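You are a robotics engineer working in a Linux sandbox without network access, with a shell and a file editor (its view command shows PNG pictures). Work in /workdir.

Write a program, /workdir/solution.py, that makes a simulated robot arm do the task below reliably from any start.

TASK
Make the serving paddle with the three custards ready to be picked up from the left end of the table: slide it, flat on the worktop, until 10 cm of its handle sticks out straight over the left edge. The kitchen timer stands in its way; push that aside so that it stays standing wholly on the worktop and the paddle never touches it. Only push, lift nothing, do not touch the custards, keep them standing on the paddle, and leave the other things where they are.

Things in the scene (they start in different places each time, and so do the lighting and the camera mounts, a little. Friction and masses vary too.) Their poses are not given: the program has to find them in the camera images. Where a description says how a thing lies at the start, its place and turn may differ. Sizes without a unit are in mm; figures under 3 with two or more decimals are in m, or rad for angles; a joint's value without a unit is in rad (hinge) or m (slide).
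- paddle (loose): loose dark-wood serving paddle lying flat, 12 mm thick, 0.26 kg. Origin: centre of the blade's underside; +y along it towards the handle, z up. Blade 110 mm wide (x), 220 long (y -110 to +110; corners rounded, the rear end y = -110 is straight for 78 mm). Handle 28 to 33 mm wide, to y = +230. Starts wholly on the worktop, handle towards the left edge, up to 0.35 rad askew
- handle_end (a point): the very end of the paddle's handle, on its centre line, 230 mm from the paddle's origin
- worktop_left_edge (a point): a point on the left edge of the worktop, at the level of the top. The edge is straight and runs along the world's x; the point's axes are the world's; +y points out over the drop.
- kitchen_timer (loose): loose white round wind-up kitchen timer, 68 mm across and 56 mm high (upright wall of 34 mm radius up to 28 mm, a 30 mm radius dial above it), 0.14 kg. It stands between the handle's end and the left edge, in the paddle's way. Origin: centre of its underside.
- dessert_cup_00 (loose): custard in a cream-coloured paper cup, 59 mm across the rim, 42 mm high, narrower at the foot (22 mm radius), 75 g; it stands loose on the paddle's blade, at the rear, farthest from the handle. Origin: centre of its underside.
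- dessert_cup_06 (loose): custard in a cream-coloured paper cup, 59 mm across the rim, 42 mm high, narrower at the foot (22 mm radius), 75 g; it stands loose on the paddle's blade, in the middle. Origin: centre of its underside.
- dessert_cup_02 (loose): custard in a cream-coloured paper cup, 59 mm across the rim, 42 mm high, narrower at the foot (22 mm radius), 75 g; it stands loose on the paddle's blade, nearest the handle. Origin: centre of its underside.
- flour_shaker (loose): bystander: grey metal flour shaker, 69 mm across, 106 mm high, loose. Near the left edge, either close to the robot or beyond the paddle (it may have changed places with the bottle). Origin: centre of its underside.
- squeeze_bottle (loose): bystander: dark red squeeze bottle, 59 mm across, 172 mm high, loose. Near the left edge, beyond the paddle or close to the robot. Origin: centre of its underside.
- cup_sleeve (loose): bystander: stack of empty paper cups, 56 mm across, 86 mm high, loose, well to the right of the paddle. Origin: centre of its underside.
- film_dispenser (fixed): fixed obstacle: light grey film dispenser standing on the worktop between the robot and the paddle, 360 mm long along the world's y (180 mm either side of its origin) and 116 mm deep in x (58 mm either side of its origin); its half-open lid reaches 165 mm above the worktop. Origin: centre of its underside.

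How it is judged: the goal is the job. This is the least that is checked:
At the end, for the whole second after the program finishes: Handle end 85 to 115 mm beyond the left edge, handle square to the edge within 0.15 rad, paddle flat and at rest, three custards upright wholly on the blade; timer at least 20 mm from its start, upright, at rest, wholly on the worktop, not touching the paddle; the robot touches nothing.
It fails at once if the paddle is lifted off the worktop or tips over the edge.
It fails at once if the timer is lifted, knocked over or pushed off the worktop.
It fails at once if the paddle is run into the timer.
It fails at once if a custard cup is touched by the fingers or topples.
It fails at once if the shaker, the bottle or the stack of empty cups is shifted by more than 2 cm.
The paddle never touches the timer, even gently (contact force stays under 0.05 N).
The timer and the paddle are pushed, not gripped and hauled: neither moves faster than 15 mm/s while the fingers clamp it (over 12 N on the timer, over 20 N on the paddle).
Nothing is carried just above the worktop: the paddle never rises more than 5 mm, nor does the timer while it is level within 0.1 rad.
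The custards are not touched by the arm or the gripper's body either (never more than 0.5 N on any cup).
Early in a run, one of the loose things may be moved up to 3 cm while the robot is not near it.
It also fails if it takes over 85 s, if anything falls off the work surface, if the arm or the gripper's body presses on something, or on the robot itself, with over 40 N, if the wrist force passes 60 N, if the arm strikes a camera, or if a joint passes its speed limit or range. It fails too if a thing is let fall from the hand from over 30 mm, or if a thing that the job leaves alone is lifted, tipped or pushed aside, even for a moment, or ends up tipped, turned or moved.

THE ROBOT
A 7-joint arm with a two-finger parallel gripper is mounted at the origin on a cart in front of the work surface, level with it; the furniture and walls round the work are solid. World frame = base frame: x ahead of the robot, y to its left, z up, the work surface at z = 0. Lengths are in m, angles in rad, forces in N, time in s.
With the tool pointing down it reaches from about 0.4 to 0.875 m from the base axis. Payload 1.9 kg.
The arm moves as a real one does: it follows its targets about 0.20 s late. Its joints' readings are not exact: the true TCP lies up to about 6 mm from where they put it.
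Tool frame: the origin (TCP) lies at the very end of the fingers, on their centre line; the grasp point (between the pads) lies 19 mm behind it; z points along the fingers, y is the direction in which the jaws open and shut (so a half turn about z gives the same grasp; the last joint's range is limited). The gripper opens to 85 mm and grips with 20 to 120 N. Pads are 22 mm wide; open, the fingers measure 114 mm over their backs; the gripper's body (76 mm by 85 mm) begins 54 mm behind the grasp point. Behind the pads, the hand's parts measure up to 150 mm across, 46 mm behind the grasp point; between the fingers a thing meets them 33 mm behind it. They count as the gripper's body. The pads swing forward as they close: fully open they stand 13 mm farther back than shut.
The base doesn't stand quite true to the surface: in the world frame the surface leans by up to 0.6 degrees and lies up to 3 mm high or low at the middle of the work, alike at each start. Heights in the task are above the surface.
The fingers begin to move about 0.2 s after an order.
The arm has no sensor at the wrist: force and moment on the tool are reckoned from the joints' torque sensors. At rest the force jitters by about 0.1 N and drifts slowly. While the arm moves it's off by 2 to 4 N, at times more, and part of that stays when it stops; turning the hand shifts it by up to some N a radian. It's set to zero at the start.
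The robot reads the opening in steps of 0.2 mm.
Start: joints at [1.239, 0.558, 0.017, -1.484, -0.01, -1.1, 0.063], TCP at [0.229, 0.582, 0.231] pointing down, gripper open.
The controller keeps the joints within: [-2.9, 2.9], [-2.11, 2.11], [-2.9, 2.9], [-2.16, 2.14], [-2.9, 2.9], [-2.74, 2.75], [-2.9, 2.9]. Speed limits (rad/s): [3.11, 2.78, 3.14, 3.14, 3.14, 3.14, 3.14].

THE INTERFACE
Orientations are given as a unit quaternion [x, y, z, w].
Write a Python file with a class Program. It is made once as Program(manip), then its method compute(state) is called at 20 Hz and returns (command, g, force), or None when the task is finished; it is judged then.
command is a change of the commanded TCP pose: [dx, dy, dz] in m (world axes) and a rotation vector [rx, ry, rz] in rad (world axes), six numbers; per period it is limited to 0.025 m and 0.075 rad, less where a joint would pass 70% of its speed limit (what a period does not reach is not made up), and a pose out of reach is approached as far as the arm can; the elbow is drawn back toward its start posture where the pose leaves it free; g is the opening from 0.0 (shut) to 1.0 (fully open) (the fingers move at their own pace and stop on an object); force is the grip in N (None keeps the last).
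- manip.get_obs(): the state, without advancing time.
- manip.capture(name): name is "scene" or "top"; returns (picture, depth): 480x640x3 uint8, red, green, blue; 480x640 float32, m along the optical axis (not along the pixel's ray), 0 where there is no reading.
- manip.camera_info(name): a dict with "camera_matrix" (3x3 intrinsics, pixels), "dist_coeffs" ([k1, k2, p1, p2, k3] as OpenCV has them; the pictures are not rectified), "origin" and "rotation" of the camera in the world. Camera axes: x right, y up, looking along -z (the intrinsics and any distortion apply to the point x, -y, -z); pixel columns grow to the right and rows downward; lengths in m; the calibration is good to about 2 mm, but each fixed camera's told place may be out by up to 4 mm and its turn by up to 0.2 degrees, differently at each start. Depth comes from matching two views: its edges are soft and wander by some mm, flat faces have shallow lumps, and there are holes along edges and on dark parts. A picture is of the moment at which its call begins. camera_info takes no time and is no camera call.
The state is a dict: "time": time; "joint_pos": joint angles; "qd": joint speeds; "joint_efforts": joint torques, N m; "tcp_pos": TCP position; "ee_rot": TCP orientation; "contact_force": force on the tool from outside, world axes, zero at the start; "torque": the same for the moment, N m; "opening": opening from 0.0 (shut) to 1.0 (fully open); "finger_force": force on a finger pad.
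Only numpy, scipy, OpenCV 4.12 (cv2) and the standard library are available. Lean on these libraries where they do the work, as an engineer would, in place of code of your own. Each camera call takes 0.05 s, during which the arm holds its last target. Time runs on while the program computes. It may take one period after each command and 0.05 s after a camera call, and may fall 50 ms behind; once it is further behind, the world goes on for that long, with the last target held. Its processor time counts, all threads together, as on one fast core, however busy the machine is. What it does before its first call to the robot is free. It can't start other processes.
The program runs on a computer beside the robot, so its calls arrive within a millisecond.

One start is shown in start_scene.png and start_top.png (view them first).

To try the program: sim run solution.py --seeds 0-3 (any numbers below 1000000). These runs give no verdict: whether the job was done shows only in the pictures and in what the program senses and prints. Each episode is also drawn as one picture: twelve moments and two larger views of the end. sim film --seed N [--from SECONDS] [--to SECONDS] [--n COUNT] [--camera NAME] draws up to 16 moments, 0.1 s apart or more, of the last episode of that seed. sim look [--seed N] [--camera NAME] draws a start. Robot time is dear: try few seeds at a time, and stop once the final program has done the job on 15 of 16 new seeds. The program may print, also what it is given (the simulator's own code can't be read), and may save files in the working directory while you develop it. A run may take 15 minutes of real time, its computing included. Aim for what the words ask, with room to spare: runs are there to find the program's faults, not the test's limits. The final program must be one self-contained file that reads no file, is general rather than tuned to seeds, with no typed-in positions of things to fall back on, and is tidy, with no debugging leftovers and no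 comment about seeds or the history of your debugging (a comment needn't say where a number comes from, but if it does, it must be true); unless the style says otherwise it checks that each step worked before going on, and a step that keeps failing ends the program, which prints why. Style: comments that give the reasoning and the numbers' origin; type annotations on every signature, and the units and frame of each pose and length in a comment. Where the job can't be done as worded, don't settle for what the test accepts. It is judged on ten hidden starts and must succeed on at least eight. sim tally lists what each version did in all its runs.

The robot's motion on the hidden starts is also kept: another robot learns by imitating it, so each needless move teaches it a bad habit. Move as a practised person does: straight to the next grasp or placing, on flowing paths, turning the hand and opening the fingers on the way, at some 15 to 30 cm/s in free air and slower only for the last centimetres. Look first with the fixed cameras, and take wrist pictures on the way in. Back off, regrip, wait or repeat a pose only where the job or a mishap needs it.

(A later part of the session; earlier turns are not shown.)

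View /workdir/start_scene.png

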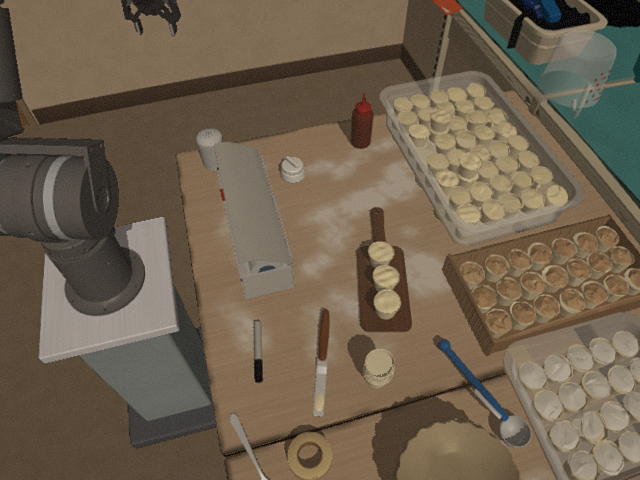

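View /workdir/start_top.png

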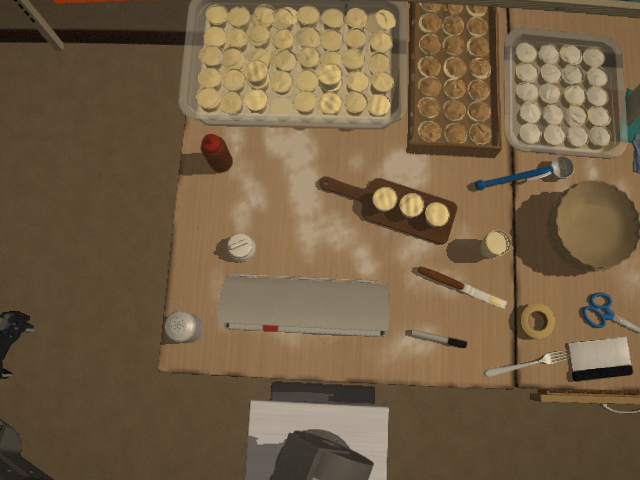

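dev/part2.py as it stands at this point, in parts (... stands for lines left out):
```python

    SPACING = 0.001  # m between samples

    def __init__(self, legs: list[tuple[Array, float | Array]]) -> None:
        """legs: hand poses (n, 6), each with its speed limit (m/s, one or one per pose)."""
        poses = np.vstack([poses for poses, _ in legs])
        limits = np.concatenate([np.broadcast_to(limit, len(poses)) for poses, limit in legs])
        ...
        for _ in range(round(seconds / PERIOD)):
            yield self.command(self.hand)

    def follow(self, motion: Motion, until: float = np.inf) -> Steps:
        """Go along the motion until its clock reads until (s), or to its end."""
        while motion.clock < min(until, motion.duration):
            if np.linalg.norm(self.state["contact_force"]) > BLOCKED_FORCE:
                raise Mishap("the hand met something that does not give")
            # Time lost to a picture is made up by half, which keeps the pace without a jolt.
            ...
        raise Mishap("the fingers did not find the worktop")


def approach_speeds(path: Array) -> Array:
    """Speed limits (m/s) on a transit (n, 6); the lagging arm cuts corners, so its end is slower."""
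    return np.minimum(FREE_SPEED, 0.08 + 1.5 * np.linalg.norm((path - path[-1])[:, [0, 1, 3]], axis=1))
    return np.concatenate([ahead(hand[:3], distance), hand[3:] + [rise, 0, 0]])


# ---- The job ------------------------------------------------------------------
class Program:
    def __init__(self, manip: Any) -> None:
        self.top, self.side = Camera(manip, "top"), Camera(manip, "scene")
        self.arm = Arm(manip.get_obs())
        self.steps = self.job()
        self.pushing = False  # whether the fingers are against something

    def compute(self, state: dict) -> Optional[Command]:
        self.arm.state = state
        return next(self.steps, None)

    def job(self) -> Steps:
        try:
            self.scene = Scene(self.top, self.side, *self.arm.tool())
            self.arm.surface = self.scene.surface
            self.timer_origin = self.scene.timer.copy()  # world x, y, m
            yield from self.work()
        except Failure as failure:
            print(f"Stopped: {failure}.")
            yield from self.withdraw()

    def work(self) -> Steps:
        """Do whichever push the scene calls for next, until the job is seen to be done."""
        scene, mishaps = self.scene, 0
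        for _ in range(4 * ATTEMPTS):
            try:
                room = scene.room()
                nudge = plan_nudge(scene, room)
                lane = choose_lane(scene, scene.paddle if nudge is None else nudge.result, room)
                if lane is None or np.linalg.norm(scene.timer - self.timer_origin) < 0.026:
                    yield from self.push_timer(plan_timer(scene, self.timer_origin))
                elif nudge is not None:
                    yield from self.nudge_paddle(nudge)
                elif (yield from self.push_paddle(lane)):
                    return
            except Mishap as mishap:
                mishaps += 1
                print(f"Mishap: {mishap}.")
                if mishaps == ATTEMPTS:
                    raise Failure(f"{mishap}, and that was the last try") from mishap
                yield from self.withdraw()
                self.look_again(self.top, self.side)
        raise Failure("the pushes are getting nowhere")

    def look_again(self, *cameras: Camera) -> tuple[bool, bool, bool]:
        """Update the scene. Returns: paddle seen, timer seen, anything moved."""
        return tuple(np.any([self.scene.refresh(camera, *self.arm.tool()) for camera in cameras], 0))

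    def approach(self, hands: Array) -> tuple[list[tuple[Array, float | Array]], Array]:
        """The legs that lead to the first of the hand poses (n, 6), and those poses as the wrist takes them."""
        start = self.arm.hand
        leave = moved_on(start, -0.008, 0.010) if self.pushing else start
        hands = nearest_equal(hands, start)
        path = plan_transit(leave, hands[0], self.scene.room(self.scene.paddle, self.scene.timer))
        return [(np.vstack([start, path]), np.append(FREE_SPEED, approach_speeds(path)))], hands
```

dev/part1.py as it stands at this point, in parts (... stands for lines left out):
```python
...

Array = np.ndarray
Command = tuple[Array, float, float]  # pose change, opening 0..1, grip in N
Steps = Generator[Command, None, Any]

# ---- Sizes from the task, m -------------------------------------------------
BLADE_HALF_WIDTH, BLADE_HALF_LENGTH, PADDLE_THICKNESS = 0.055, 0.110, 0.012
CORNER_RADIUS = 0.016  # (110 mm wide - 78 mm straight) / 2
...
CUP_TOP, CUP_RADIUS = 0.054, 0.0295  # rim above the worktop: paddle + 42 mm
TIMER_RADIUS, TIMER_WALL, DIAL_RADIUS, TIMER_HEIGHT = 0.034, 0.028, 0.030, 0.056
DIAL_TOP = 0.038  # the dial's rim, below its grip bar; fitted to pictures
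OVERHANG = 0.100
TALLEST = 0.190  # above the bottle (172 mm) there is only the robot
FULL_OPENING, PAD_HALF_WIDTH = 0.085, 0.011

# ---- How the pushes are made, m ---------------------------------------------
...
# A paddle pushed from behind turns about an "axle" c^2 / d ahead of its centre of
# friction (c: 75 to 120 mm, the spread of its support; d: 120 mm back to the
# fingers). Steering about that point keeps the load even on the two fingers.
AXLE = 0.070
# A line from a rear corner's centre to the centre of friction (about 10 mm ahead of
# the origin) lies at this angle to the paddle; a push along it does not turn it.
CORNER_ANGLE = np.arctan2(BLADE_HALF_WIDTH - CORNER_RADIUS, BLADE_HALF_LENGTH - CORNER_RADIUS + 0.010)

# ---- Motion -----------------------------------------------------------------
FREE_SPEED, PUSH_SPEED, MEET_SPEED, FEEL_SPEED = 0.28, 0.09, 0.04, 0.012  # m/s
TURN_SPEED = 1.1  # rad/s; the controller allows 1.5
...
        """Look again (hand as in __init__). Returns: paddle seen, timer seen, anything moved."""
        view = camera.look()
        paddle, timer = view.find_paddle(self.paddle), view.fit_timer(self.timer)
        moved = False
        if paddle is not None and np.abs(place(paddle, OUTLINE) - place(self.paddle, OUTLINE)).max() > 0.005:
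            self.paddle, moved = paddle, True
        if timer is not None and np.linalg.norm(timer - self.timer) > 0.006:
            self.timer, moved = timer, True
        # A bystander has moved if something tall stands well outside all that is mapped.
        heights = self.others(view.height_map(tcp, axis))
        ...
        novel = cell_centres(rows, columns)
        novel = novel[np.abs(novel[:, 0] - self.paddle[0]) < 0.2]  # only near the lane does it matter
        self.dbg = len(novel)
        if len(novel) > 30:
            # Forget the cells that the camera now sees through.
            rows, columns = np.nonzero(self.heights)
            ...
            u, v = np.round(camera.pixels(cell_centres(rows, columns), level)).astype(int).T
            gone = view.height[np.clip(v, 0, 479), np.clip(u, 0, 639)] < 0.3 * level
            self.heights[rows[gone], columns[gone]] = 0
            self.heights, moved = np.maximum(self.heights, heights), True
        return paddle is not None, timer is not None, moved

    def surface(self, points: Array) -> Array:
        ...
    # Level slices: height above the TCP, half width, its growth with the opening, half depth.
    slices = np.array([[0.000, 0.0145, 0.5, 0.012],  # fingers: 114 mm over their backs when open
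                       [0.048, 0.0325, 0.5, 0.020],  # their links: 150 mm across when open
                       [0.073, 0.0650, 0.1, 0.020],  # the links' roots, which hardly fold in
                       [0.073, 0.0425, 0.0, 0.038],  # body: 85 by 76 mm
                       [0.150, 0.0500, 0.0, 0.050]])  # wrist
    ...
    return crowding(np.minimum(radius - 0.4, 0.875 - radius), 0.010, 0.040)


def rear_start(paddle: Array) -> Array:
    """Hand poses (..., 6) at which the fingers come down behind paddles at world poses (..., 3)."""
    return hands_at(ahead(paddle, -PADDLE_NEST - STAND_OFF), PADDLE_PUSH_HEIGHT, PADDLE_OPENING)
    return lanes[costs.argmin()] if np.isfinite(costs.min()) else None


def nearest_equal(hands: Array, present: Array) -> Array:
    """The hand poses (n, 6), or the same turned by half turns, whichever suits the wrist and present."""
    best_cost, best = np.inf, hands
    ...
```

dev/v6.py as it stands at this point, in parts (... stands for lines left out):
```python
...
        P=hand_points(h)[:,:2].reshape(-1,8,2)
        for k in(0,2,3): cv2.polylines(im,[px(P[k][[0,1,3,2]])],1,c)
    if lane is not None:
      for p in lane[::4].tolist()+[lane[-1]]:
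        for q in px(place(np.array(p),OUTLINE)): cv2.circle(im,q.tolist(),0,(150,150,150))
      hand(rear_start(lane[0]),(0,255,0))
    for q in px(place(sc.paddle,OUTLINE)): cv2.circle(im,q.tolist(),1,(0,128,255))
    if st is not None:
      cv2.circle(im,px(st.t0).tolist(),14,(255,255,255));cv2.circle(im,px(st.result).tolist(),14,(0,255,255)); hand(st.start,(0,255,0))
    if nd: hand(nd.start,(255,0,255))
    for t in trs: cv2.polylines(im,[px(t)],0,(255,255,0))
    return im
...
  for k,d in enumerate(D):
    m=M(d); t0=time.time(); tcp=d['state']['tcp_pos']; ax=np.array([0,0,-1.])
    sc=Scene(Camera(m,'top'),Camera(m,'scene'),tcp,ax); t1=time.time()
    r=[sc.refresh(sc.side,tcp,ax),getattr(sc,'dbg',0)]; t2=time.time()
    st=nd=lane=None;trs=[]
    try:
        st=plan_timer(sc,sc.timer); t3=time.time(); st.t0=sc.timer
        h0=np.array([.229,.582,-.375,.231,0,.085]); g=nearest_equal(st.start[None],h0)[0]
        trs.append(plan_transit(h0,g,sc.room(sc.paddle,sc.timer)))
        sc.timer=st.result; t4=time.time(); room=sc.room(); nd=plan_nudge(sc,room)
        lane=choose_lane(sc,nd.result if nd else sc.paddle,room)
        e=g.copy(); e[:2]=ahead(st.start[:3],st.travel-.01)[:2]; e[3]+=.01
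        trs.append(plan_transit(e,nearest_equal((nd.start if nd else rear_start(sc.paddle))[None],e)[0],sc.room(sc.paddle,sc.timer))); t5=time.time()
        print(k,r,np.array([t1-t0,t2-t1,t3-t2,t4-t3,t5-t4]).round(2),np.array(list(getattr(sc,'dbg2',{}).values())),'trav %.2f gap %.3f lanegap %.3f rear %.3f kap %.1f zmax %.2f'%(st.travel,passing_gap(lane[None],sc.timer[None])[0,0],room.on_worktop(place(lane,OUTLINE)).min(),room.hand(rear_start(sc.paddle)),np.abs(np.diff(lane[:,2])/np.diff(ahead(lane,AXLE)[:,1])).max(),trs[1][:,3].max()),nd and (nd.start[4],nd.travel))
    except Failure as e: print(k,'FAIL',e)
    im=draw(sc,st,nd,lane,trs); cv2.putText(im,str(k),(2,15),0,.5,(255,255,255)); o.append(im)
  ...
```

```bash
cd /workdir; python3 - <<'E'
s=open('dev/part1.py').read(); p=open('dev/part2.py').read()
p=p[:p.index("# ---- The job")]+'''# ---- The job ------------------------------------------------------------------
class Program:
    def __init__(self, manip: Any) -> None:
        self.top, self.side = Camera(manip, "top"), Camera(manip, "scene")
        self.arm = Arm(manip.get_obs())
        self.low = False  # whether the fingers are down by a thing
        self.steps = self.job()

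    def compute(self, state: dict) -> Optional[Command]:
        self.arm.state = state
        return next(self.steps, None)

    def job(self) -> Steps:
        try:
            self.scene = Scene(self.top, self.side, *self.arm.tool())
            self.arm.surface = self.scene.surface
            yield from self.work()
        except Failure as failure:
            print(f"Stopped: {failure}.")
            yield from self.withdraw()

    def work(self) -> Steps:
        """Do whichever push the scene calls for next, until the job is seen to be done."""
        scene, mishaps = self.scene, 0
        origins = scene.timer[None]  # world x, y (m) wherever the timer stood before it was pushed
        self.timer_pushed = False
        for _ in range(4 * ATTEMPTS):
            try:
                if not self.timer_pushed:
                    origins = np.vstack([origins, scene.timer])
                    yield from self.push_timer(plan_timer(scene, origins))
                    continue
                room = scene.room()
                nudge = plan_nudge(scene, room)
                lane = choose_lane(scene, scene.paddle if nudge is None else nudge.result, room)
                if lane is None or distance_from(origins, scene.timer) < TIMER_SHIFT:
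                    yield from self.push_timer(plan_timer(scene, origins))
                elif nudge is not None:
                    yield from self.nudge_paddle(nudge)
                elif (yield from self.push_paddle(lane, origins)):
                    return
            except Mishap as mishap:
                mishaps += 1
                if mishaps == ATTEMPTS:
                    raise Failure(f"{mishap}, and that was the last try") from mishap
                print(f"Trying again: {mishap}.")
                yield from self.withdraw()
                self.look(self.side)
                self.look(self.top)
        raise Failure("the pushes are getting nowhere")

    def look(self, camera: Camera) -> tuple[set[str], set[str]]:
        """Update the scene from one picture; returns the things seen and the things found moved."""
        return self.scene.refresh(camera, *self.arm.tool())

    def transit(self, goal: Array) -> Leg:
        """The leg from where the hand is, by way of a small step back, down to the hand pose goal."""
        start = self.arm.hand
        leave = moved_on(start, -0.008, 0.010) if self.low else start
        path = np.vstack([start, plan_transit(leave, goal, self.scene.room(self.scene.paddle, self.scene.timer))])
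        # The lagging arm cuts corners, so the last centimetres are slower.
        return path, np.minimum(FREE_SPEED, 0.08 + 1.5 * np.linalg.norm((path - goal)[:, [0, 1, 3]], axis=1))

    def push_timer(self, stroke: Stroke) -> Steps:
        """Come down behind the timer and push it, in one movement."""
        hands = nearest_equal(stroke.hands, self.arm.hand)
        motion = Motion([self.transit(hands[0]), pushing_leg(hands)])
        # Things may still be moved while the hand is far off: look again on the way in.
        yield from self.arm.follow(motion, motion.time_before(0, 0.12))
        self.low = False
        if self.look(self.side)[1]:
            return
        self.backwards = stroke.hands[-1, 2]
        self.low = self.timer_pushed = True
        yield from self.arm.follow(motion)
        self.scene.timer = stroke.result
        self.look(self.side)

    def come_down(self, hand: Array, still_good: Callable[[], bool]) -> Steps:
        """Bring the fingertips to the worktop at a hand pose behind the paddle.

        The paddle is only 12 mm thick and the TCP's height is some 6 mm unsure, so the
        worktop is felt for. Returns the TCP's height (m) to push at, or None if the
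        looks taken on the way call for a new plan.
        """
        above, below = hand.copy(), hand.copy()
        above[3], below[3] = 0.010, -0.018  # parted pads end about 3 mm short of the TCP
        motion = Motion([self.transit(above), (below[None], FEEL_SPEED)])
        seen: set[str] = set()
        for camera, distance in ((self.top, 0.22), (self.side, 0.11), (self.top, 0.0)):
            if distance == 0 and {"paddle", "timer"} <= seen:
                break
            yield from self.arm.follow(motion, motion.time_before(0, distance))
            self.low = self.low and not motion.clock
            shown, moved = self.look(camera)
            seen |= shown
            if moved - {"timer"} or not still_good():
                return None
        self.low = True
        if not {"paddle", "timer"} <= seen:
            raise Mishap("the paddle or the timer is not to be seen")
        yield from self.arm.follow(motion, motion.time_before(0, 0))
        return (yield from self.arm.feel_worktop(motion)) + PADDLE_PUSH_HEIGHT

    def lift_off(self, hands: Array, height: float) -> Steps:
        """Take the pressure off the fingertips at once; returns the hand poses (n, 6) at height (m)."""
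        hands = hands.copy()
        hands[:, 3] = height
        yield self.arm.command(hands[0])
        return hands

    def nudge_paddle(self, stroke: Stroke) -> Steps:
        """Push the paddle a few centimetres by a rear corner, and see where that has left it."""
        hands = nearest_equal(stroke.hands, self.arm.hand)
        self.backwards = stroke.hands[-1, 2]
        height = yield from self.come_down(hands[0], lambda: True)
        if height is None:
            return
        hands = yield from self.lift_off(hands, height)
        yield from self.arm.follow(Motion([pushing_leg(hands)]))
        yield from self.arm.hold(LAG)
        self.scene.paddle = stroke.result
        if "paddle" not in self.look(self.top)[0] and "paddle" not in self.look(self.side)[0]:
            raise Mishap("the paddle is not to be seen after the first short push")

    def push_paddle(self, lane: Lane, origins: Array) -> Steps:
        """Steer the paddle along the lane; returns whether it is then seen to lie as it should."""
        scene, arm = self.scene, self.arm
        hands = nearest_equal(lane.hands, arm.hand)
        half_turns = hands[0, 2] - lane.hands[0, 2]  # rad
        planned_gap = passing_gap(lane.poses[None], scene.timer[None]).item()

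        def timer_aside() -> bool:
            gap = passing_gap(lane.poses[None], scene.timer[None]).item()
            return gap >= min(planned_gap - 0.004, 0.022) and distance_from(origins, scene.timer) >= TIMER_SHIFT

        height = yield from self.come_down(hands[0], timer_aside)
        if height is None:
            return False
        hands = yield from self.lift_off(hands, height)
        motion = Motion([pushing_leg(hands)])
        # Watch the paddle: it must stay on the fingers, and the pictures say where to stop.
        first = motion.time_before(0, motion.run[-1] - 2.5 * STAND_OFF)
        last = motion.time_before(0, 0.025)
        unseen = 0
        for moment in np.linspace(min(first, last), last, 2 + max(int((last - first) / 0.6), 0)):
            yield from arm.follow(motion, moment)
            hand = arm.measured()[:3] - [0, 0, half_turns]
            scene.paddle = expected = np.append(place(hand, lane.nest[None])[0], hand[2])
            paddle = self.top.look().fit_paddle(expected)
            unseen = unseen + 1 if paddle is None else 0
            if unseen == 2:
                raise Mishap("the paddle is not to be seen in front of the fingers")
            if paddle is None:
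                continue
            scene.paddle = paddle
            slip = into_frame(expected, paddle[:2])  # m, across and along the paddle
            self.dbg = (slip, paddle[2] - expected[2])
            if abs(paddle[2] - expected[2]) > 0.07 or np.abs(slip).max() > 0.018:
                raise Mishap("the paddle has slewed off the fingers")
            to_come = lane.poses[lane.poses[:, 1] > paddle[1] - 0.02] + paddle - expected
            if len(to_come) and passing_gap(to_come[None], scene.timer[None]).item() < 0.006:
                raise Mishap("the paddle is heading too near the timer")
            motion.lengthen(hands[-1, 1] - slip[1] - motion.poses[-1, 1])
        yield from arm.follow(motion)
        yield from arm.hold(PERIOD)
        scene.paddle = lane.poses[-1]
        yield from self.withdraw()
        return self.check(origins)

    def check(self, origins: Array) -> bool:
        """Whether the job is done, by a last picture; origins: where the timer began (world, m)."""
        scene = self.scene
        view = self.top.look()
        paddle, timer = view.find_paddle(scene.paddle), view.fit_timer(scene.timer)
        if paddle is None:
            raise Failure("the paddle is not to be seen at the end")
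        scene.paddle, scene.timer = paddle, scene.timer if timer is None else timer
        overhang = ahead(paddle, HANDLE_END)[1] - scene.edge
        print(f"Handle {1000 * overhang:.0f} mm over the edge, {paddle[2]:+.3f} rad off square; timer moved "
              f"{1000 * distance_from(origins, scene.timer):.0f} mm, "
              f"{1000 * (scene.edge - scene.timer[1] - TIMER_RADIUS):.0f} mm inside the edge.")
        if overhang > OVERHANG + 0.012 or abs(paddle[2]) > 0.12:
            raise Failure("the paddle lies too far out or askew, which pushing from behind cannot mend")
        return overhang > OVERHANG - 0.010

    def withdraw(self) -> Steps:
        """Step back from what was pushed, and rise clear of it."""
        if self.low:
            back = self.arm.hand + np.append(ahead(np.array([0, 0, self.backwards]), -0.010), [0.010, 0, 0])
            self.low = False
            yield from self.arm.follow(Motion([(np.array([self.arm.hand, back, moved_on(back, 0, 0.05)]), FREE_SPEED)]), guarded=False)
            yield from self.arm.hold(LAG)
'''
s+=p
def rep(a,b,n=1):
    global s
    assert s.count(a)>=1,a
    s=s.replace(a,b)
rep("Steps = Generator[Command, None, Any]\n","Steps = Generator[Command, None, Any]\nLeg = tuple[Array, float | Array]  # hand poses (n, 6) and their speed limits, m/s\n")
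rep("legs: list[tuple[Array, float | Array]]) -> None:\n        \"\"\"legs: hand poses (n, 6), each with its speed limit (m/s, one or one per pose).\"\"\"","legs: list[Leg]) -> None:")
rep("until: float = np.inf) -> Steps:","until: float = np.inf, guarded: bool = True) -> Steps:")
rep("if np.linalg.norm(self.state","if guarded and np.linalg.norm(self.state")
rep("OVERHANG = 0.100\n","OVERHANG = 0.100\nTIMER_SHIFT = 0.027  # the 20 mm asked for, and 7 mm for the error of seeing it\n")
i=s.index("def approach_speeds"); j=s.index("# ---- The job")
s=s[:i]+'''def pushing_leg(hands: Array) -> Leg:
    """A push through hand poses (n, 6): slow until the fingers have surely met the thing."""
    run = np.append(0, np.cumsum(np.linalg.norm(np.diff(hands[:, :2], axis=0), axis=1)))
    return hands, np.where(run < STAND_OFF + 0.012, MEET_SPEED, PUSH_SPEED)


'''+s[j:]
rep('''        leave = moved_on(start, -0.008, 0.010) if self.low else start
''','''        leave = self.stepped_back() if self.low else start
''')
rep('''            back = self.arm.hand + np.append(ahead(np.array([0, 0, self.backwards]), -0.010), [0.010, 0, 0])
            self.low = False
            yield from self.arm.follow(Motion([(np.array([self.arm.hand, back, moved_on(back, 0, 0.05)]), FREE_SPEED)]), guarded=False)
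''','''            back = self.stepped_back()
            path = np.array([self.arm.hand, back, back + [0, 0, 0, 0.05, 0, 0]])
            self.low = False
            yield from self.arm.follow(Motion([(path, FREE_SPEED)]), guarded=False)
''')
rep('''    def transit(self''','''    def stepped_back(self) -> Array:
        """The present hand pose, drawn 1 cm back from the thing it pushes and 1 cm up."""
        back = ahead(np.array([0, 0, self.arm.hand[2] - self.half_turns]), -0.010)
        return self.arm.hand + np.append(back[:2], [0, 0.010, 0, 0])

    def transit(self''')
rep("        self.backwards = stroke.hands[-1, 2]\n        self.low = self.timer_pushed = True","        self.half_turns = hands[0, 2] - stroke.hands[0, 2]\n        self.low = self.timer_pushed = True")
rep("        self.backwards = stroke.hands[-1, 2]\n","")
rep("come_down(self, hand: Array, still_good","come_down(self, hand: Array, half_turns: float, still_good")
rep("        self.low = True\n        if not {","        self.low, self.half_turns = True, half_turns\n        if not {")
rep("come_down(hands[0], lambda","come_down(hands[0], hands[0, 2] - stroke.hands[0, 2], lambda")
rep("come_down(hands[0], timer_aside","come_down(hands[0], half_turns, timer_aside")
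# refresh
rep('''tuple[bool, bool, bool]:
        """Look again (hand as in __init__). Returns: paddle seen, timer seen, anything moved."""''','''tuple[set[str], set[str]]:
        """Look again (hand as in __init__); returns the things seen and the things found moved."""''')
rep("        moved = False\n",'''        seen = {name for name, found in (("paddle", paddle), ("timer", timer)) if found is not None}
        moved = set()
''')
rep("self.paddle, moved = paddle, True",'self.paddle = paddle\n            moved.add("paddle")')
rep("self.timer, moved = timer, True",'self.timer = timer\n            moved.add("timer")')
rep("self.heights, moved = np.maximum(self.heights, heights), True",'self.heights = np.maximum(self.heights, heights)\n            moved.add("bystander")')
rep("return paddle is not None, timer is not None, moved","return seen, moved")
rep("if len(novel) > 30","if len(novel) > 100")
# planners
i=s.index("def rear_start"); j=s.index("def nearest_equal")
s=s[:i]+'''def distance_from(origins: Array, points: Array) -> Array:
    """Distance (m) of world points (..., 2) from the nearest of the origins (k, 2)."""
    return np.linalg.norm(points[..., None, :] - origins, axis=-1).min(-1)


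def behind_paddle(paddles: Array, offset: float, gap: float = 0.0) -> Array:
    """Hand poses (..., 6) gap behind paddles at world poses (..., 3), offset to their +x; m."""
    spots = place(paddles, np.array([[offset, -PADDLE_NEST - gap]]))[..., 0, :]
    # Off centre the jaws close a little, so that the outer pad stays on the straight end.
    return hands_at(np.concatenate([spots, paddles[..., 2:]], -1), PADDLE_PUSH_HEIGHT, PADDLE_OPENING - abs(offset))


def rear_room(paddles: Array, room: Room) -> Array:
    """The hand's clearance (m) on coming down behind paddles (world poses), at the best offset."""
    return np.max([room.hand(behind_paddle(paddles, offset, STAND_OFF)) for offset in OFFSETS], 0)


@dataclass
class Stroke:
    """A short push."""
    hands: Array  # hand poses (n, 6), the first STAND_OFF short of the thing
    result: Array  # world pose (paddle) or x, y (timer) at which the thing is left; m


@dataclass
class Lane:
    """The long push of the paddle."""
    poses: Array  # the paddle's world poses (n, 3)
    offset: float  # m; the hand's place across the rear end

    @property
    def hands(self) -> Array:
        """Hand poses (n + 1, 6), the first STAND_OFF short of the paddle."""
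        return np.vstack([behind_paddle(self.poses[0], self.offset, STAND_OFF), behind_paddle(self.poses, self.offset)])

    @property
    def nest(self) -> Array:
        """The paddle's origin in the frame of the hand pose that pushes it; m."""
        return np.array([-self.offset, PADDLE_NEST])


def plan_nudge(scene: Scene, room: Room) -> Optional[Stroke]:
    """A short push near a rear corner, if something leaves no room for the whole hand behind the paddle."""
    if rear_room(scene.paddle, room) >= 0.008:
        return None
    best_cost, best = np.inf, None
    lengths = np.arange(0.02, 0.10, 0.01)
    # Shut fingers push along a line through the centre of friction, so the paddle does not turn.
    for angle in np.outer((-1, 1), (0.21, 0.28, 0.36)).ravel():  # 0.36 rad passes through the corner
        line = ahead(scene.paddle, FRICTION_CENTRE) + [0, 0, angle]
        results = scene.paddle + ahead(line, lengths) - line
        after = (crowding(rear_room(results, room), 0.012, 0.030) + 3 * lengths
                 + crowding(room.on_worktop(place(results, OUTLINE)).min(-1), 0.004, 0.025))
        index = int(after.argmin())
        contact = ahead(line, -(BLADE_HALF_LENGTH + FRICTION_CENTRE) / np.cos(angle) - PAD_HALF_WIDTH)
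        poses = ahead(contact, np.linspace(-STAND_OFF, lengths[index], 10))
        for lean in (0, 0.15, 0.3, 0.45):  # leaning outwards takes the gripper's body out of the way
            hands = hands_at(poses, PADDLE_PUSH_HEIGHT, 0, np.sign(angle) * lean)
            cost = (after[index] + 2 * crowding(room.hand(hands).min(), 0.002, 0.025)
                    + reach_cost(hands).max() + lean - abs(angle))  # nearer the corner is farther from the cups
            if cost < best_cost:
                best_cost, best = cost, Stroke(hands, results[index])
    if best is None:
        raise Failure("there is no room for the fingers behind the paddle")
    return best


def steered_ways(paddle: Array, edge: float, axle: float) -> tuple[Array, Array]:
    """Ways (k, n, 3) from the world pose paddle to the goal at edge (y), and their rates of turn.

    The point axle (m) ahead of the paddle's origin always moves the way the paddle points.
    It steers at a fixed rate (rad/m) to a cruising turn, and back to square before the end.
    """
    start = ahead(paddle, axle)
    length = edge + OVERHANG - HANDLE_END + axle - start[1]
    run = np.linspace(0, length, 30)
    rate, cruise = (grid.reshape(-1, 1) for grid in np.meshgrid(TURN_RATES, np.linspace(-0.35, 0.35, 15)))
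    steered = rate * np.maximum(run - 0.005, 0)
    # With little way left, a turn of up to 0.08 rad is put up with: 0.15 is allowed.
    limit = rate * np.maximum(length - 0.010 - run, 0)
    limit += np.clip(abs(paddle[2]) - limit[:, :1], 0, 0.08)
    turn = np.clip(paddle[2] + np.clip(cruise - paddle[2], -steered, steered), -limit, limit)
    x = start[0] - integrate.cumulative_trapezoid(np.tan(turn), run, initial=0)
    ways = ahead(np.stack([x, np.broadcast_to(start[1] + run, x.shape), turn], -1), -axle)
    possible = (np.abs(turn[:, 0] - paddle[2]) < 1e-6) & (length > 0)
    return ways[possible], rate[possible, 0]


def plan_lanes(paddle: Array, edge: float, room: Room) -> tuple[list[Lane], Array]:
    """Free lanes from the world pose paddle to the goal at edge (y, m), timer apart, and their costs."""
    lanes, costs = [], []
    for axle in AXLES:
        ways, rates = steered_ways(paddle, edge, axle)
        # The first centimetres' clearance is not the lane's doing, and is asked less of.
        excused = 0.015 * np.clip(1 - (ways[..., 1] - paddle[1]) / 0.06, 0, 1)
        cost = (2 * crowding((room.on_worktop(place(ways, OUTLINE[::3])).min(-1) + excused).min(-1), 0.005, 0.035)
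                + 0.3 * (rates / 3) ** 3 + 0.4 * np.abs(np.diff(ways[..., 2])).sum(-1)
                + 3 * np.abs(ways[:, -1, 2]) + 5 * (AXLES[0] - axle))
        for offset in OFFSETS:
            hands = behind_paddle(ways[:, ::2], offset)
            start = room.hand(behind_paddle(paddle, offset, STAND_OFF))
            clearance = (room.hand(hands) + excused[:, ::2]).min(-1)
            total = (cost + 2 * crowding(clearance, 0.002, 0.025) + 2 * crowding(start, 0.002, 0.020)
                     + reach_cost(hands).max(-1) + 50 * abs(offset))
            lanes += [Lane(way, offset) for way in ways[np.isfinite(total)]]
            costs += list(total[np.isfinite(total)])
            if np.all(np.minimum(clearance, start)[np.isfinite(cost)] >= 0.012):
                break  # the hand is nowhere short of room, so it need not go off centre
    if not lanes:
        raise Failure("there is no free lane for the paddle")
    return lanes, np.array(costs)


def passing_gap(ways: Array, timers: Array) -> Array:
    """Least gap (k, m) in m between the paddle on ways (k, n, 3) and timers at world points (m, 2)."""
    return paddle_distance(into_frame(ways[:, :, None], timers)).min(1) - TIMER_RADIUS


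def choose_lane(scene: Scene, paddle: Array, room: Room) -> Optional[Lane]:
    """The best lane from the world pose paddle past the timer; None if the timer blocks them all."""
    lanes, costs = plan_lanes(paddle, scene.edge, room)
    gaps = passing_gap(np.array([lane.poses for lane in lanes]), scene.timer[None])[:, 0]
    costs += 2 * crowding(gaps, 0.012, 0.045)
    return lanes[costs.argmin()] if np.isfinite(costs.min()) else None


def plan_timer(scene: Scene, origins: Array) -> Stroke:
    """The push that best clears a lane and leaves the timer well away from origins (world x, y, m)."""
    room, crowded = scene.room(), scene.room(paddle=scene.paddle)
    nudge = plan_nudge(scene, room)
    lanes, lane_costs = plan_lanes(scene.paddle if nudge is None else nudge.result, scene.edge, room)
    # Of the lanes that end in the same centimetre, the cheapest is enough.
    order = lane_costs.argsort()
    ways = np.array([lanes[index].poses for index in order])
    cheapest = np.unique(np.round(ways[:, -1, 0], 2), return_index=True)[1]
    ways, lane_costs = ways[cheapest], lane_costs[order][cheapest]

    # Arcs in every direction and of a few bends (rad/m), with the hand following behind.
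    lengths = np.arange(0, 0.25, 0.01)
    first, bend = (grid.reshape(-1, 1) for grid in np.meshgrid(np.radians(np.arange(0, 360, 10)), (0, -5, 5, -11, 11)))
    turns = first + np.clip(bend * lengths, -1.2, 1.2)
    heading = np.stack([-np.sin(turns), np.cos(turns)], -1)
    timers = scene.timer + integrate.cumulative_trapezoid(heading, lengths, axis=1, initial=0)
    poses = ahead(np.dstack([timers, turns]), -TIMER_NEST)
    hands = hands_at(np.hstack([ahead(poses[:, :1], -STAND_OFF), poses]), TIMER_PUSH_HEIGHT, TIMER_OPENING)
    # Clearances on the way to each stopping place; the timer's at its start is not the push's doing.
    timer_gap = np.minimum(crowded.on_worktop(timers), scene.edge - timers[..., 1]) - TIMER_RADIUS
    excused = np.maximum(0.020 - timer_gap[:, :1], 0) * np.clip(1 - lengths / 0.05, 0, 1)
    timer_way = np.minimum.accumulate(timer_gap + excused, 1)
    hand_way = np.minimum.accumulate(crowded.hand(hands), 1)[:, 1:]
    cost = (2 * crowding(timer_way, 0.006, 0.025) + 2 * crowding(hand_way, 0.002, 0.025)
            + crowding(timer_gap, 0.008, 0.030) + np.maximum.accumulate(reach_cost(hands), 1)[:, 1:]
            + 2 * crowding(scene.edge - timers[..., 1] - TIMER_RADIUS, 0.014, 0.040)
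            + crowding(distance_from(origins, timers), TIMER_SHIFT + 0.010, 0.055)
            + 3 * lengths + 0.03 * np.abs(bend))
    cost[:, :2] = np.inf  # a push shorter than 2 cm is lost in the errors
    usable = np.isfinite(cost)
    if usable.any():
        # Many arcs end at much the same place, so each 4 mm square is judged only once.
        spots, which = np.unique(np.round(timers[usable] / 0.004), axis=0, return_inverse=True)
        passing = 2 * crowding(passing_gap(ways[:, ::2], 0.004 * spots), 0.018, 0.045)
        cost[usable] += (passing + lane_costs[:, None]).min(0)[which]
    arc, stop = np.unravel_index(cost.argmin(), cost.shape)
    if not np.isfinite(cost[arc, stop]):
        raise Failure("there is no free way to push the timer clear of the paddle's lane")
    scene.dbg2 = dict(cost=cost.min(), tw=timer_way[arc, stop], hw=hand_way[arc, stop], bend=bend[arc,0])
    return Stroke(hands[arc, :stop + 2], timers[arc, stop])


'''+s[j:]
i=s.index("AXLE = 0.070"); j=s.index("# ---- Motion ---")
s=s[:i]+'''AXLES = (0.070, 0.025)  # the nearer one swings the hand less, for tight places
FRICTION_CENTRE = 0.010  # ahead of the paddle's origin, from the handle's share of the weight
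TURN_RATES = (1.0, 1.6, 2.3, 3.0, 3.8)  # rad/m
OFFSETS = (0.0, -0.010, 0.010)  # the hand's place across the rear end; off centre only in tight places

'''+s[j:]
rep('''[0.073, 0.0650, 0.1, 0.020],  # the links' roots, which hardly fold in''','''[0.086, 0.0620, 0.1, 0.020],  # the links' roots, which hardly fold in''')
open('solution.py','w').write(s)

v=open('dev/v6.py').read()
v=v.replace("'part1'","'solution'").replace("lane[::4].tolist()+[lane[-1]]","lane.poses[::4].tolist()+[lane.poses[-1]]").replace("rear_start(lane[0])","lane.hands[0]").replace("hand(st.start,(0,255,0))","hand(st.hands[0],(0,255,0)); cv2.polylines(im,[px(st.hands)],0,(0,255,0))").replace("hand(nd.start","hand(nd.hands[0]")
v=v.replace("plan_timer(sc,sc.timer)","plan_timer(sc,sc.timer[None])").replace("nearest_equal(st.start[None],h0)[0]","nearest_equal(st.hands,h0)[0]").replace("e=g.copy(); e[:2]=ahead(st.start[:3],st.travel-.01)[:2]","e=nearest_equal(st.hands,h0)[-1].copy(); e[:2]=ahead(st.hands[-1,:3],-.01)[:2]")
v=v.replace("(nd.start if nd else rear_start(sc.paddle))[None]","(nd.hands if nd else lane.hands)").replace("st.travel,passing_gap(lane[None]","(len(st.hands)-2)*.01,passing_gap(lane.poses[None]").replace("place(lane,","place(lane.poses,").replace("room.hand(rear_start(sc.paddle))","room.hand(lane.hands).min()").replace("np.diff(lane[:,2])/np.diff(ahead(lane,AXLE)[:,1])","np.diff(lane.poses[:,2])/np.diff(lane.poses[:,1])").replace("nd and (nd.start[4],nd.travel)","lane.offset,nd and (nd.hands[0,4],room.hand(nd.hands).min())").replace("r=[sc.refresh(sc.side,tcp,ax),","r=[sc.refresh(sc.side,tcp,ax)[1],")
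open('dev/v6.py','w').write(v)
E
python3 dev/v6.py
cat > dev/mk.sh <<'E'
# logged copy of the solution
cp /workdir/solution.py /workdir/dev/logged.py
cat >> /workdir/dev/logged.py <<'P'

import pickle, time as _t, os
_P=Program
class _M:
    def __init__(s,m,L): s.m=m; s.L=L
    def __getattr__(s,k): return getattr(s.m,k)
    def capture(s,n):
        r=s.m.capture(n); s.L['caps'].append((s.L['t'],n,r)); return r
def _wrap(o,name,show):
    f=getattr(o,name)
    def g(*a,**k):
        r=f(*a,**k); print('%.2f'%_L['t'],name,show(a,r)); return r
    setattr(o,name,g)
np.set_printoptions(precision=4,suppress=True,linewidth=200)
_L={'t':0,'caps':[],'rows':[]}
_wrap(Scene,'refresh',lambda a,r:(a[1].name,r,a[0].paddle,a[0].timer))
_pt=plan_timer
def plan_timer(sc,o):
    r=_pt(sc,o); print('%.2f'%_L['t'],'plan_timer',sc.paddle,sc.timer,'->',r.result,'turn',r.hands[[0,-1],2]); return r
class Program(_P):
    def __init__(s,m):
        _L['info']={n:m.camera_info(n) for n in('top','scene')}
        super().__init__(_M(m,_L))
    def compute(s,st):
        _L['t']=st['time']; t0=_t.process_time()
        r=super().compute(st)
        _L['rows'].append((st,s.arm.hand.copy(),s.arm.position.copy(),r,_t.process_time()-t0))
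        if getattr(s,'dbg',None) is not None: print('%.2f'%st['time'],'slip',s.dbg[0],'%.3f'%s.dbg[1]); s.dbg=None
        if r is None:
            for n in('top','scene'): s.top.manip.capture(n)
            _L['paddle']=s.scene.paddle; _L['timer']=s.scene.timer
            f='/workdir/data/r_%d.pkl'%(_t.time()*1000%1e8); pickle.dump(_L,open(f,'wb')); print(f)
        return r
P
E
sh dev/mk.sh
```

View /workdir/pics/o.png

```text
0 [set(), 15] [0.37 0.05 0.13 0.04 0.11] [0.354 0.031 0.029 0.   ] trav 0.08 gap 0.046 lanegap 0.036 rear 0.026 kap 1.0 zmax 0.10 0.0 (np.float64(0.45), np.float32(0.006))
1 [set(), 5] [0.35 0.07 0.12 0.03 0.1 ] [0.722 0.02  0.022 0.   ] trav 0.13 gap 0.045 lanegap 0.036 rear 0.026 kap 1.0 zmax 0.12 0.0 None
2 [set(), 16] [0.37 0.06 0.11 0.04 0.09] [0.844 0.03  0.047 0.   ] trav 0.07 gap 0.044 lanegap 0.034 rear 0.022 kap 3.2 zmax 0.11 0.0 None
3 [set(), 4] [0.32 0.07 0.09 0.03 0.08] [0.661 0.03  0.027 0.   ] trav 0.11 gap 0.045 lanegap 0.034 rear 0.048 kap 2.4 zmax 0.12 0.0 None
4 [set(), 30] [0.25 0.05 0.09 0.03 0.07] [ 1.236  0.028  0.017 11.   ] trav 0.11 gap 0.040 lanegap 0.086 rear 0.082 kap 2.3 zmax 0.13 0.0 None
5 [set(), 0] [0.23 0.06 0.08 0.03 0.08] [1.043 0.026 0.06  0.   ] trav 0.06 gap 0.052 lanegap 0.032 rear 0.061 kap 3.1 zmax 0.12 0.0 None
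6 [set(), 0] [0.27 0.05 0.1  0.03 0.09] [0.489 0.036 0.023 0.   ] trav 0.14 gap 0.044 lanegap 0.046 rear 0.026 kap 1.0 zmax 0.11 0.0 None
7 [set(), 0] [0.3  0.07 0.1  0.03 0.09] [0.487 0.02  0.057 0.   ] trav 0.06 gap 0.057 lanegap 0.036 rear 0.016 kap 1.0 zmax 0.12 0.0 None
8 [set(), 1] [0.33 0.05 0.12 0.03 0.08] [0.445 0.045 0.05  0.   ] trav 0.08 gap 0.049 lanegap 0.032 rear 0.028 kap 1.6 zmax 0.10 0.0 (np.float64(-0.0), np.float32(0.046350393))
9 [set(), 14] [0.25 0.05 0.08 0.03 0.07] [ 1.713  0.019  0.017 11.   ] trav 0.05 gap 0.045 lanegap 0.032 rear 0.023 kap 2.4 zmax 0.10 0.0 None
10 [set(), 14] [0.25 0.06 0.11 0.03 0.08] [0.334 0.03  0.042 0.   ] trav 0.08 gap 0.044 lanegap 0.060 rear 0.040 kap 1.0 zmax 0.11 0.0 None
11 [set(), 0] [0.23 0.05 0.09 0.03 0.09] [ 0.787  0.035  0.018 11.   ] trav 0.06 gap 0.098 lanegap 0.044 rear 0.032 kap 1.0 zmax 0.11 0.0 None
12 [set(), 4] [0.27 0.06 0.09 0.03 0.09] [ 2.336  0.031  0.02  11.   ] trav 0.05 gap 0.058 lanegap 0.016 rear 0.022 kap 3.0 zmax 0.12 0.01 None
13 [set(), 18] [0.26 0.05 0.1  0.03 0.08] [0.898 0.039 0.029 0.   ] trav 0.09 gap 0.045 lanegap 0.032 rear 0.023 kap 3.2 zmax 0.12 0.0 None
14 [set(), 5] [0.29 0.05 0.08 0.03 0.08] [  5.56    0.016   0.012 -11.   ] trav 0.06 gap 0.026 lanegap 0.086 rear 0.067 kap 3.9 zmax 0.10 0.0 None
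15 [set(), 3] [0.25 0.05 0.08 0.03 0.08] [ 1.172  0.031  0.02  11.   ] trav 0.06 gap 0.121 lanegap 0.032 rear 0.037 kap 3.2 zmax 0.11 0.0 None
16 [set(), 17] [0.25 0.05 0.09 0.03 0.08] [1.076 0.029 0.024 0.   ] trav 0.05 gap 0.045 lanegap 0.048 rear 0.025 kap 3.1 zmax 0.11 0.0 None
17 [set(), 0] [0.27 0.05 0.08 0.03 0.07] [ 0.905  0.026  0.021 11.   ] trav 0.05 gap 0.105 lanegap 0.030 rear 0.046 kap 1.7 zmax 0.11 0.0 None
18 [set(), 7] [0.24 0.05 0.08 0.03 0.08] [  1.57    0.026   0.013 -11.   ] trav 0.06 gap 0.035 lanegap 0.034 rear 0.034 kap 1.7 zmax 0.13 0.0 None
19 [set(), 13] [0.25 0.05 0.09 0.03 0.08] [0.816 0.033 0.021 5.   ] trav 0.06 gap 0.043 lanegap 0.084 rear 0.064 kap 2.4 zmax 0.11 0.0 None
20 [set(), 1] [0.3  0.05 0.11 0.03 0.09] [0.697 0.049 0.029 0.   ] trav 0.06 gap 0.053 lanegap 0.040 rear 0.021 kap 0.7 zmax 0.10 -0.01 None
21 [set(), 16] [0.32 0.07 0.1  0.03 0.08] [1.5   0.024 0.025 0.   ] trav 0.11 gap 0.043 lanegap 0.028 rear 0.016 kap 3.1 zmax 0.10 0.0 None
22 [set(), 0] [0.31 0.05 0.11 0.03 0.09] [0.233 0.034 0.026 0.   ] trav 0.06 gap 0.057 lanegap 0.068 rear 0.076 kap 1.0 zmax 0.10 0.0 None
23 [set(), 0] [0.29 0.05 0.09 0.03 0.07] [0.901 0.044 0.021 0.   ] trav 0.20 gap 0.044 lanegap 0.034 rear 0.064 kap 2.4 zmax 0.12 0.0 None
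24 [set(), 21] [0.3  0.05 0.08 0.03 0.07] [  3.13    0.02    0.004 -11.   ] trav 0.05 gap 0.037 lanegap 0.026 rear 0.030 kap 1.6 zmax 0.12 0.0 None
25 [set(), 17] [0.28 0.05 0.13 0.03 0.11] [0.263 0.047 0.075 0.   ] trav 0.07 gap 0.048 lanegap 0.038 rear 0.032 kap 1.0 zmax 0.10 0.0 (np.float64(-0.45), np.float32(0.0131814))
26 [set(), 1] [0.31 0.06 0.1  0.03 0.08] [0.333 0.021 0.06  0.   ] trav 0.06 gap 0.092 lanegap 0.046 rear 0.020 kap 1.0 zmax 0.11 0.0 None
27 [set(), 5] [0.3  0.06 0.13 0.03 0.11] [0.634 0.036 0.025 0.   ] trav 0.19 gap 0.042 lanegap 0.038 rear 0.026 kap 1.0 zmax 0.12 0.0 (np.float64(0.3), np.float32(0.0151814))
28 [set(), 7] [0.29 0.06 0.09 0.03 0.08] [  1.13    0.022   0.016 -11.   ] trav 0.05 gap 0.042 lanegap 0.036 rear 0.065 kap 1.0 zmax 0.12 0.0 None
29 [set(), 1] [0.27 0.06 0.1  0.03 0.09] [1.52  0.033 0.028 0.   ] trav 0.05 gap 0.096 lanegap 0.024 rear 0.010 kap 1.7 zmax 0.12 0.01 None
30 [set(), 10] [0.31 0.06 0.09 0.03 0.08] [1.022 0.042 0.013 0.   ] trav 0.13 gap 0.050 lanegap 0.034 rear 0.040 kap 1.0 zmax 0.11 0.0 None
31 [set(), 78] [0.29 0.06 0.09 0.04 0.08] [ 0.959  0.028  0.024 11.   ] trav 0.09 gap 0.047 lanegap 0.030 rear 0.020 kap 1.7 zmax 0.10 0.0 None
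```

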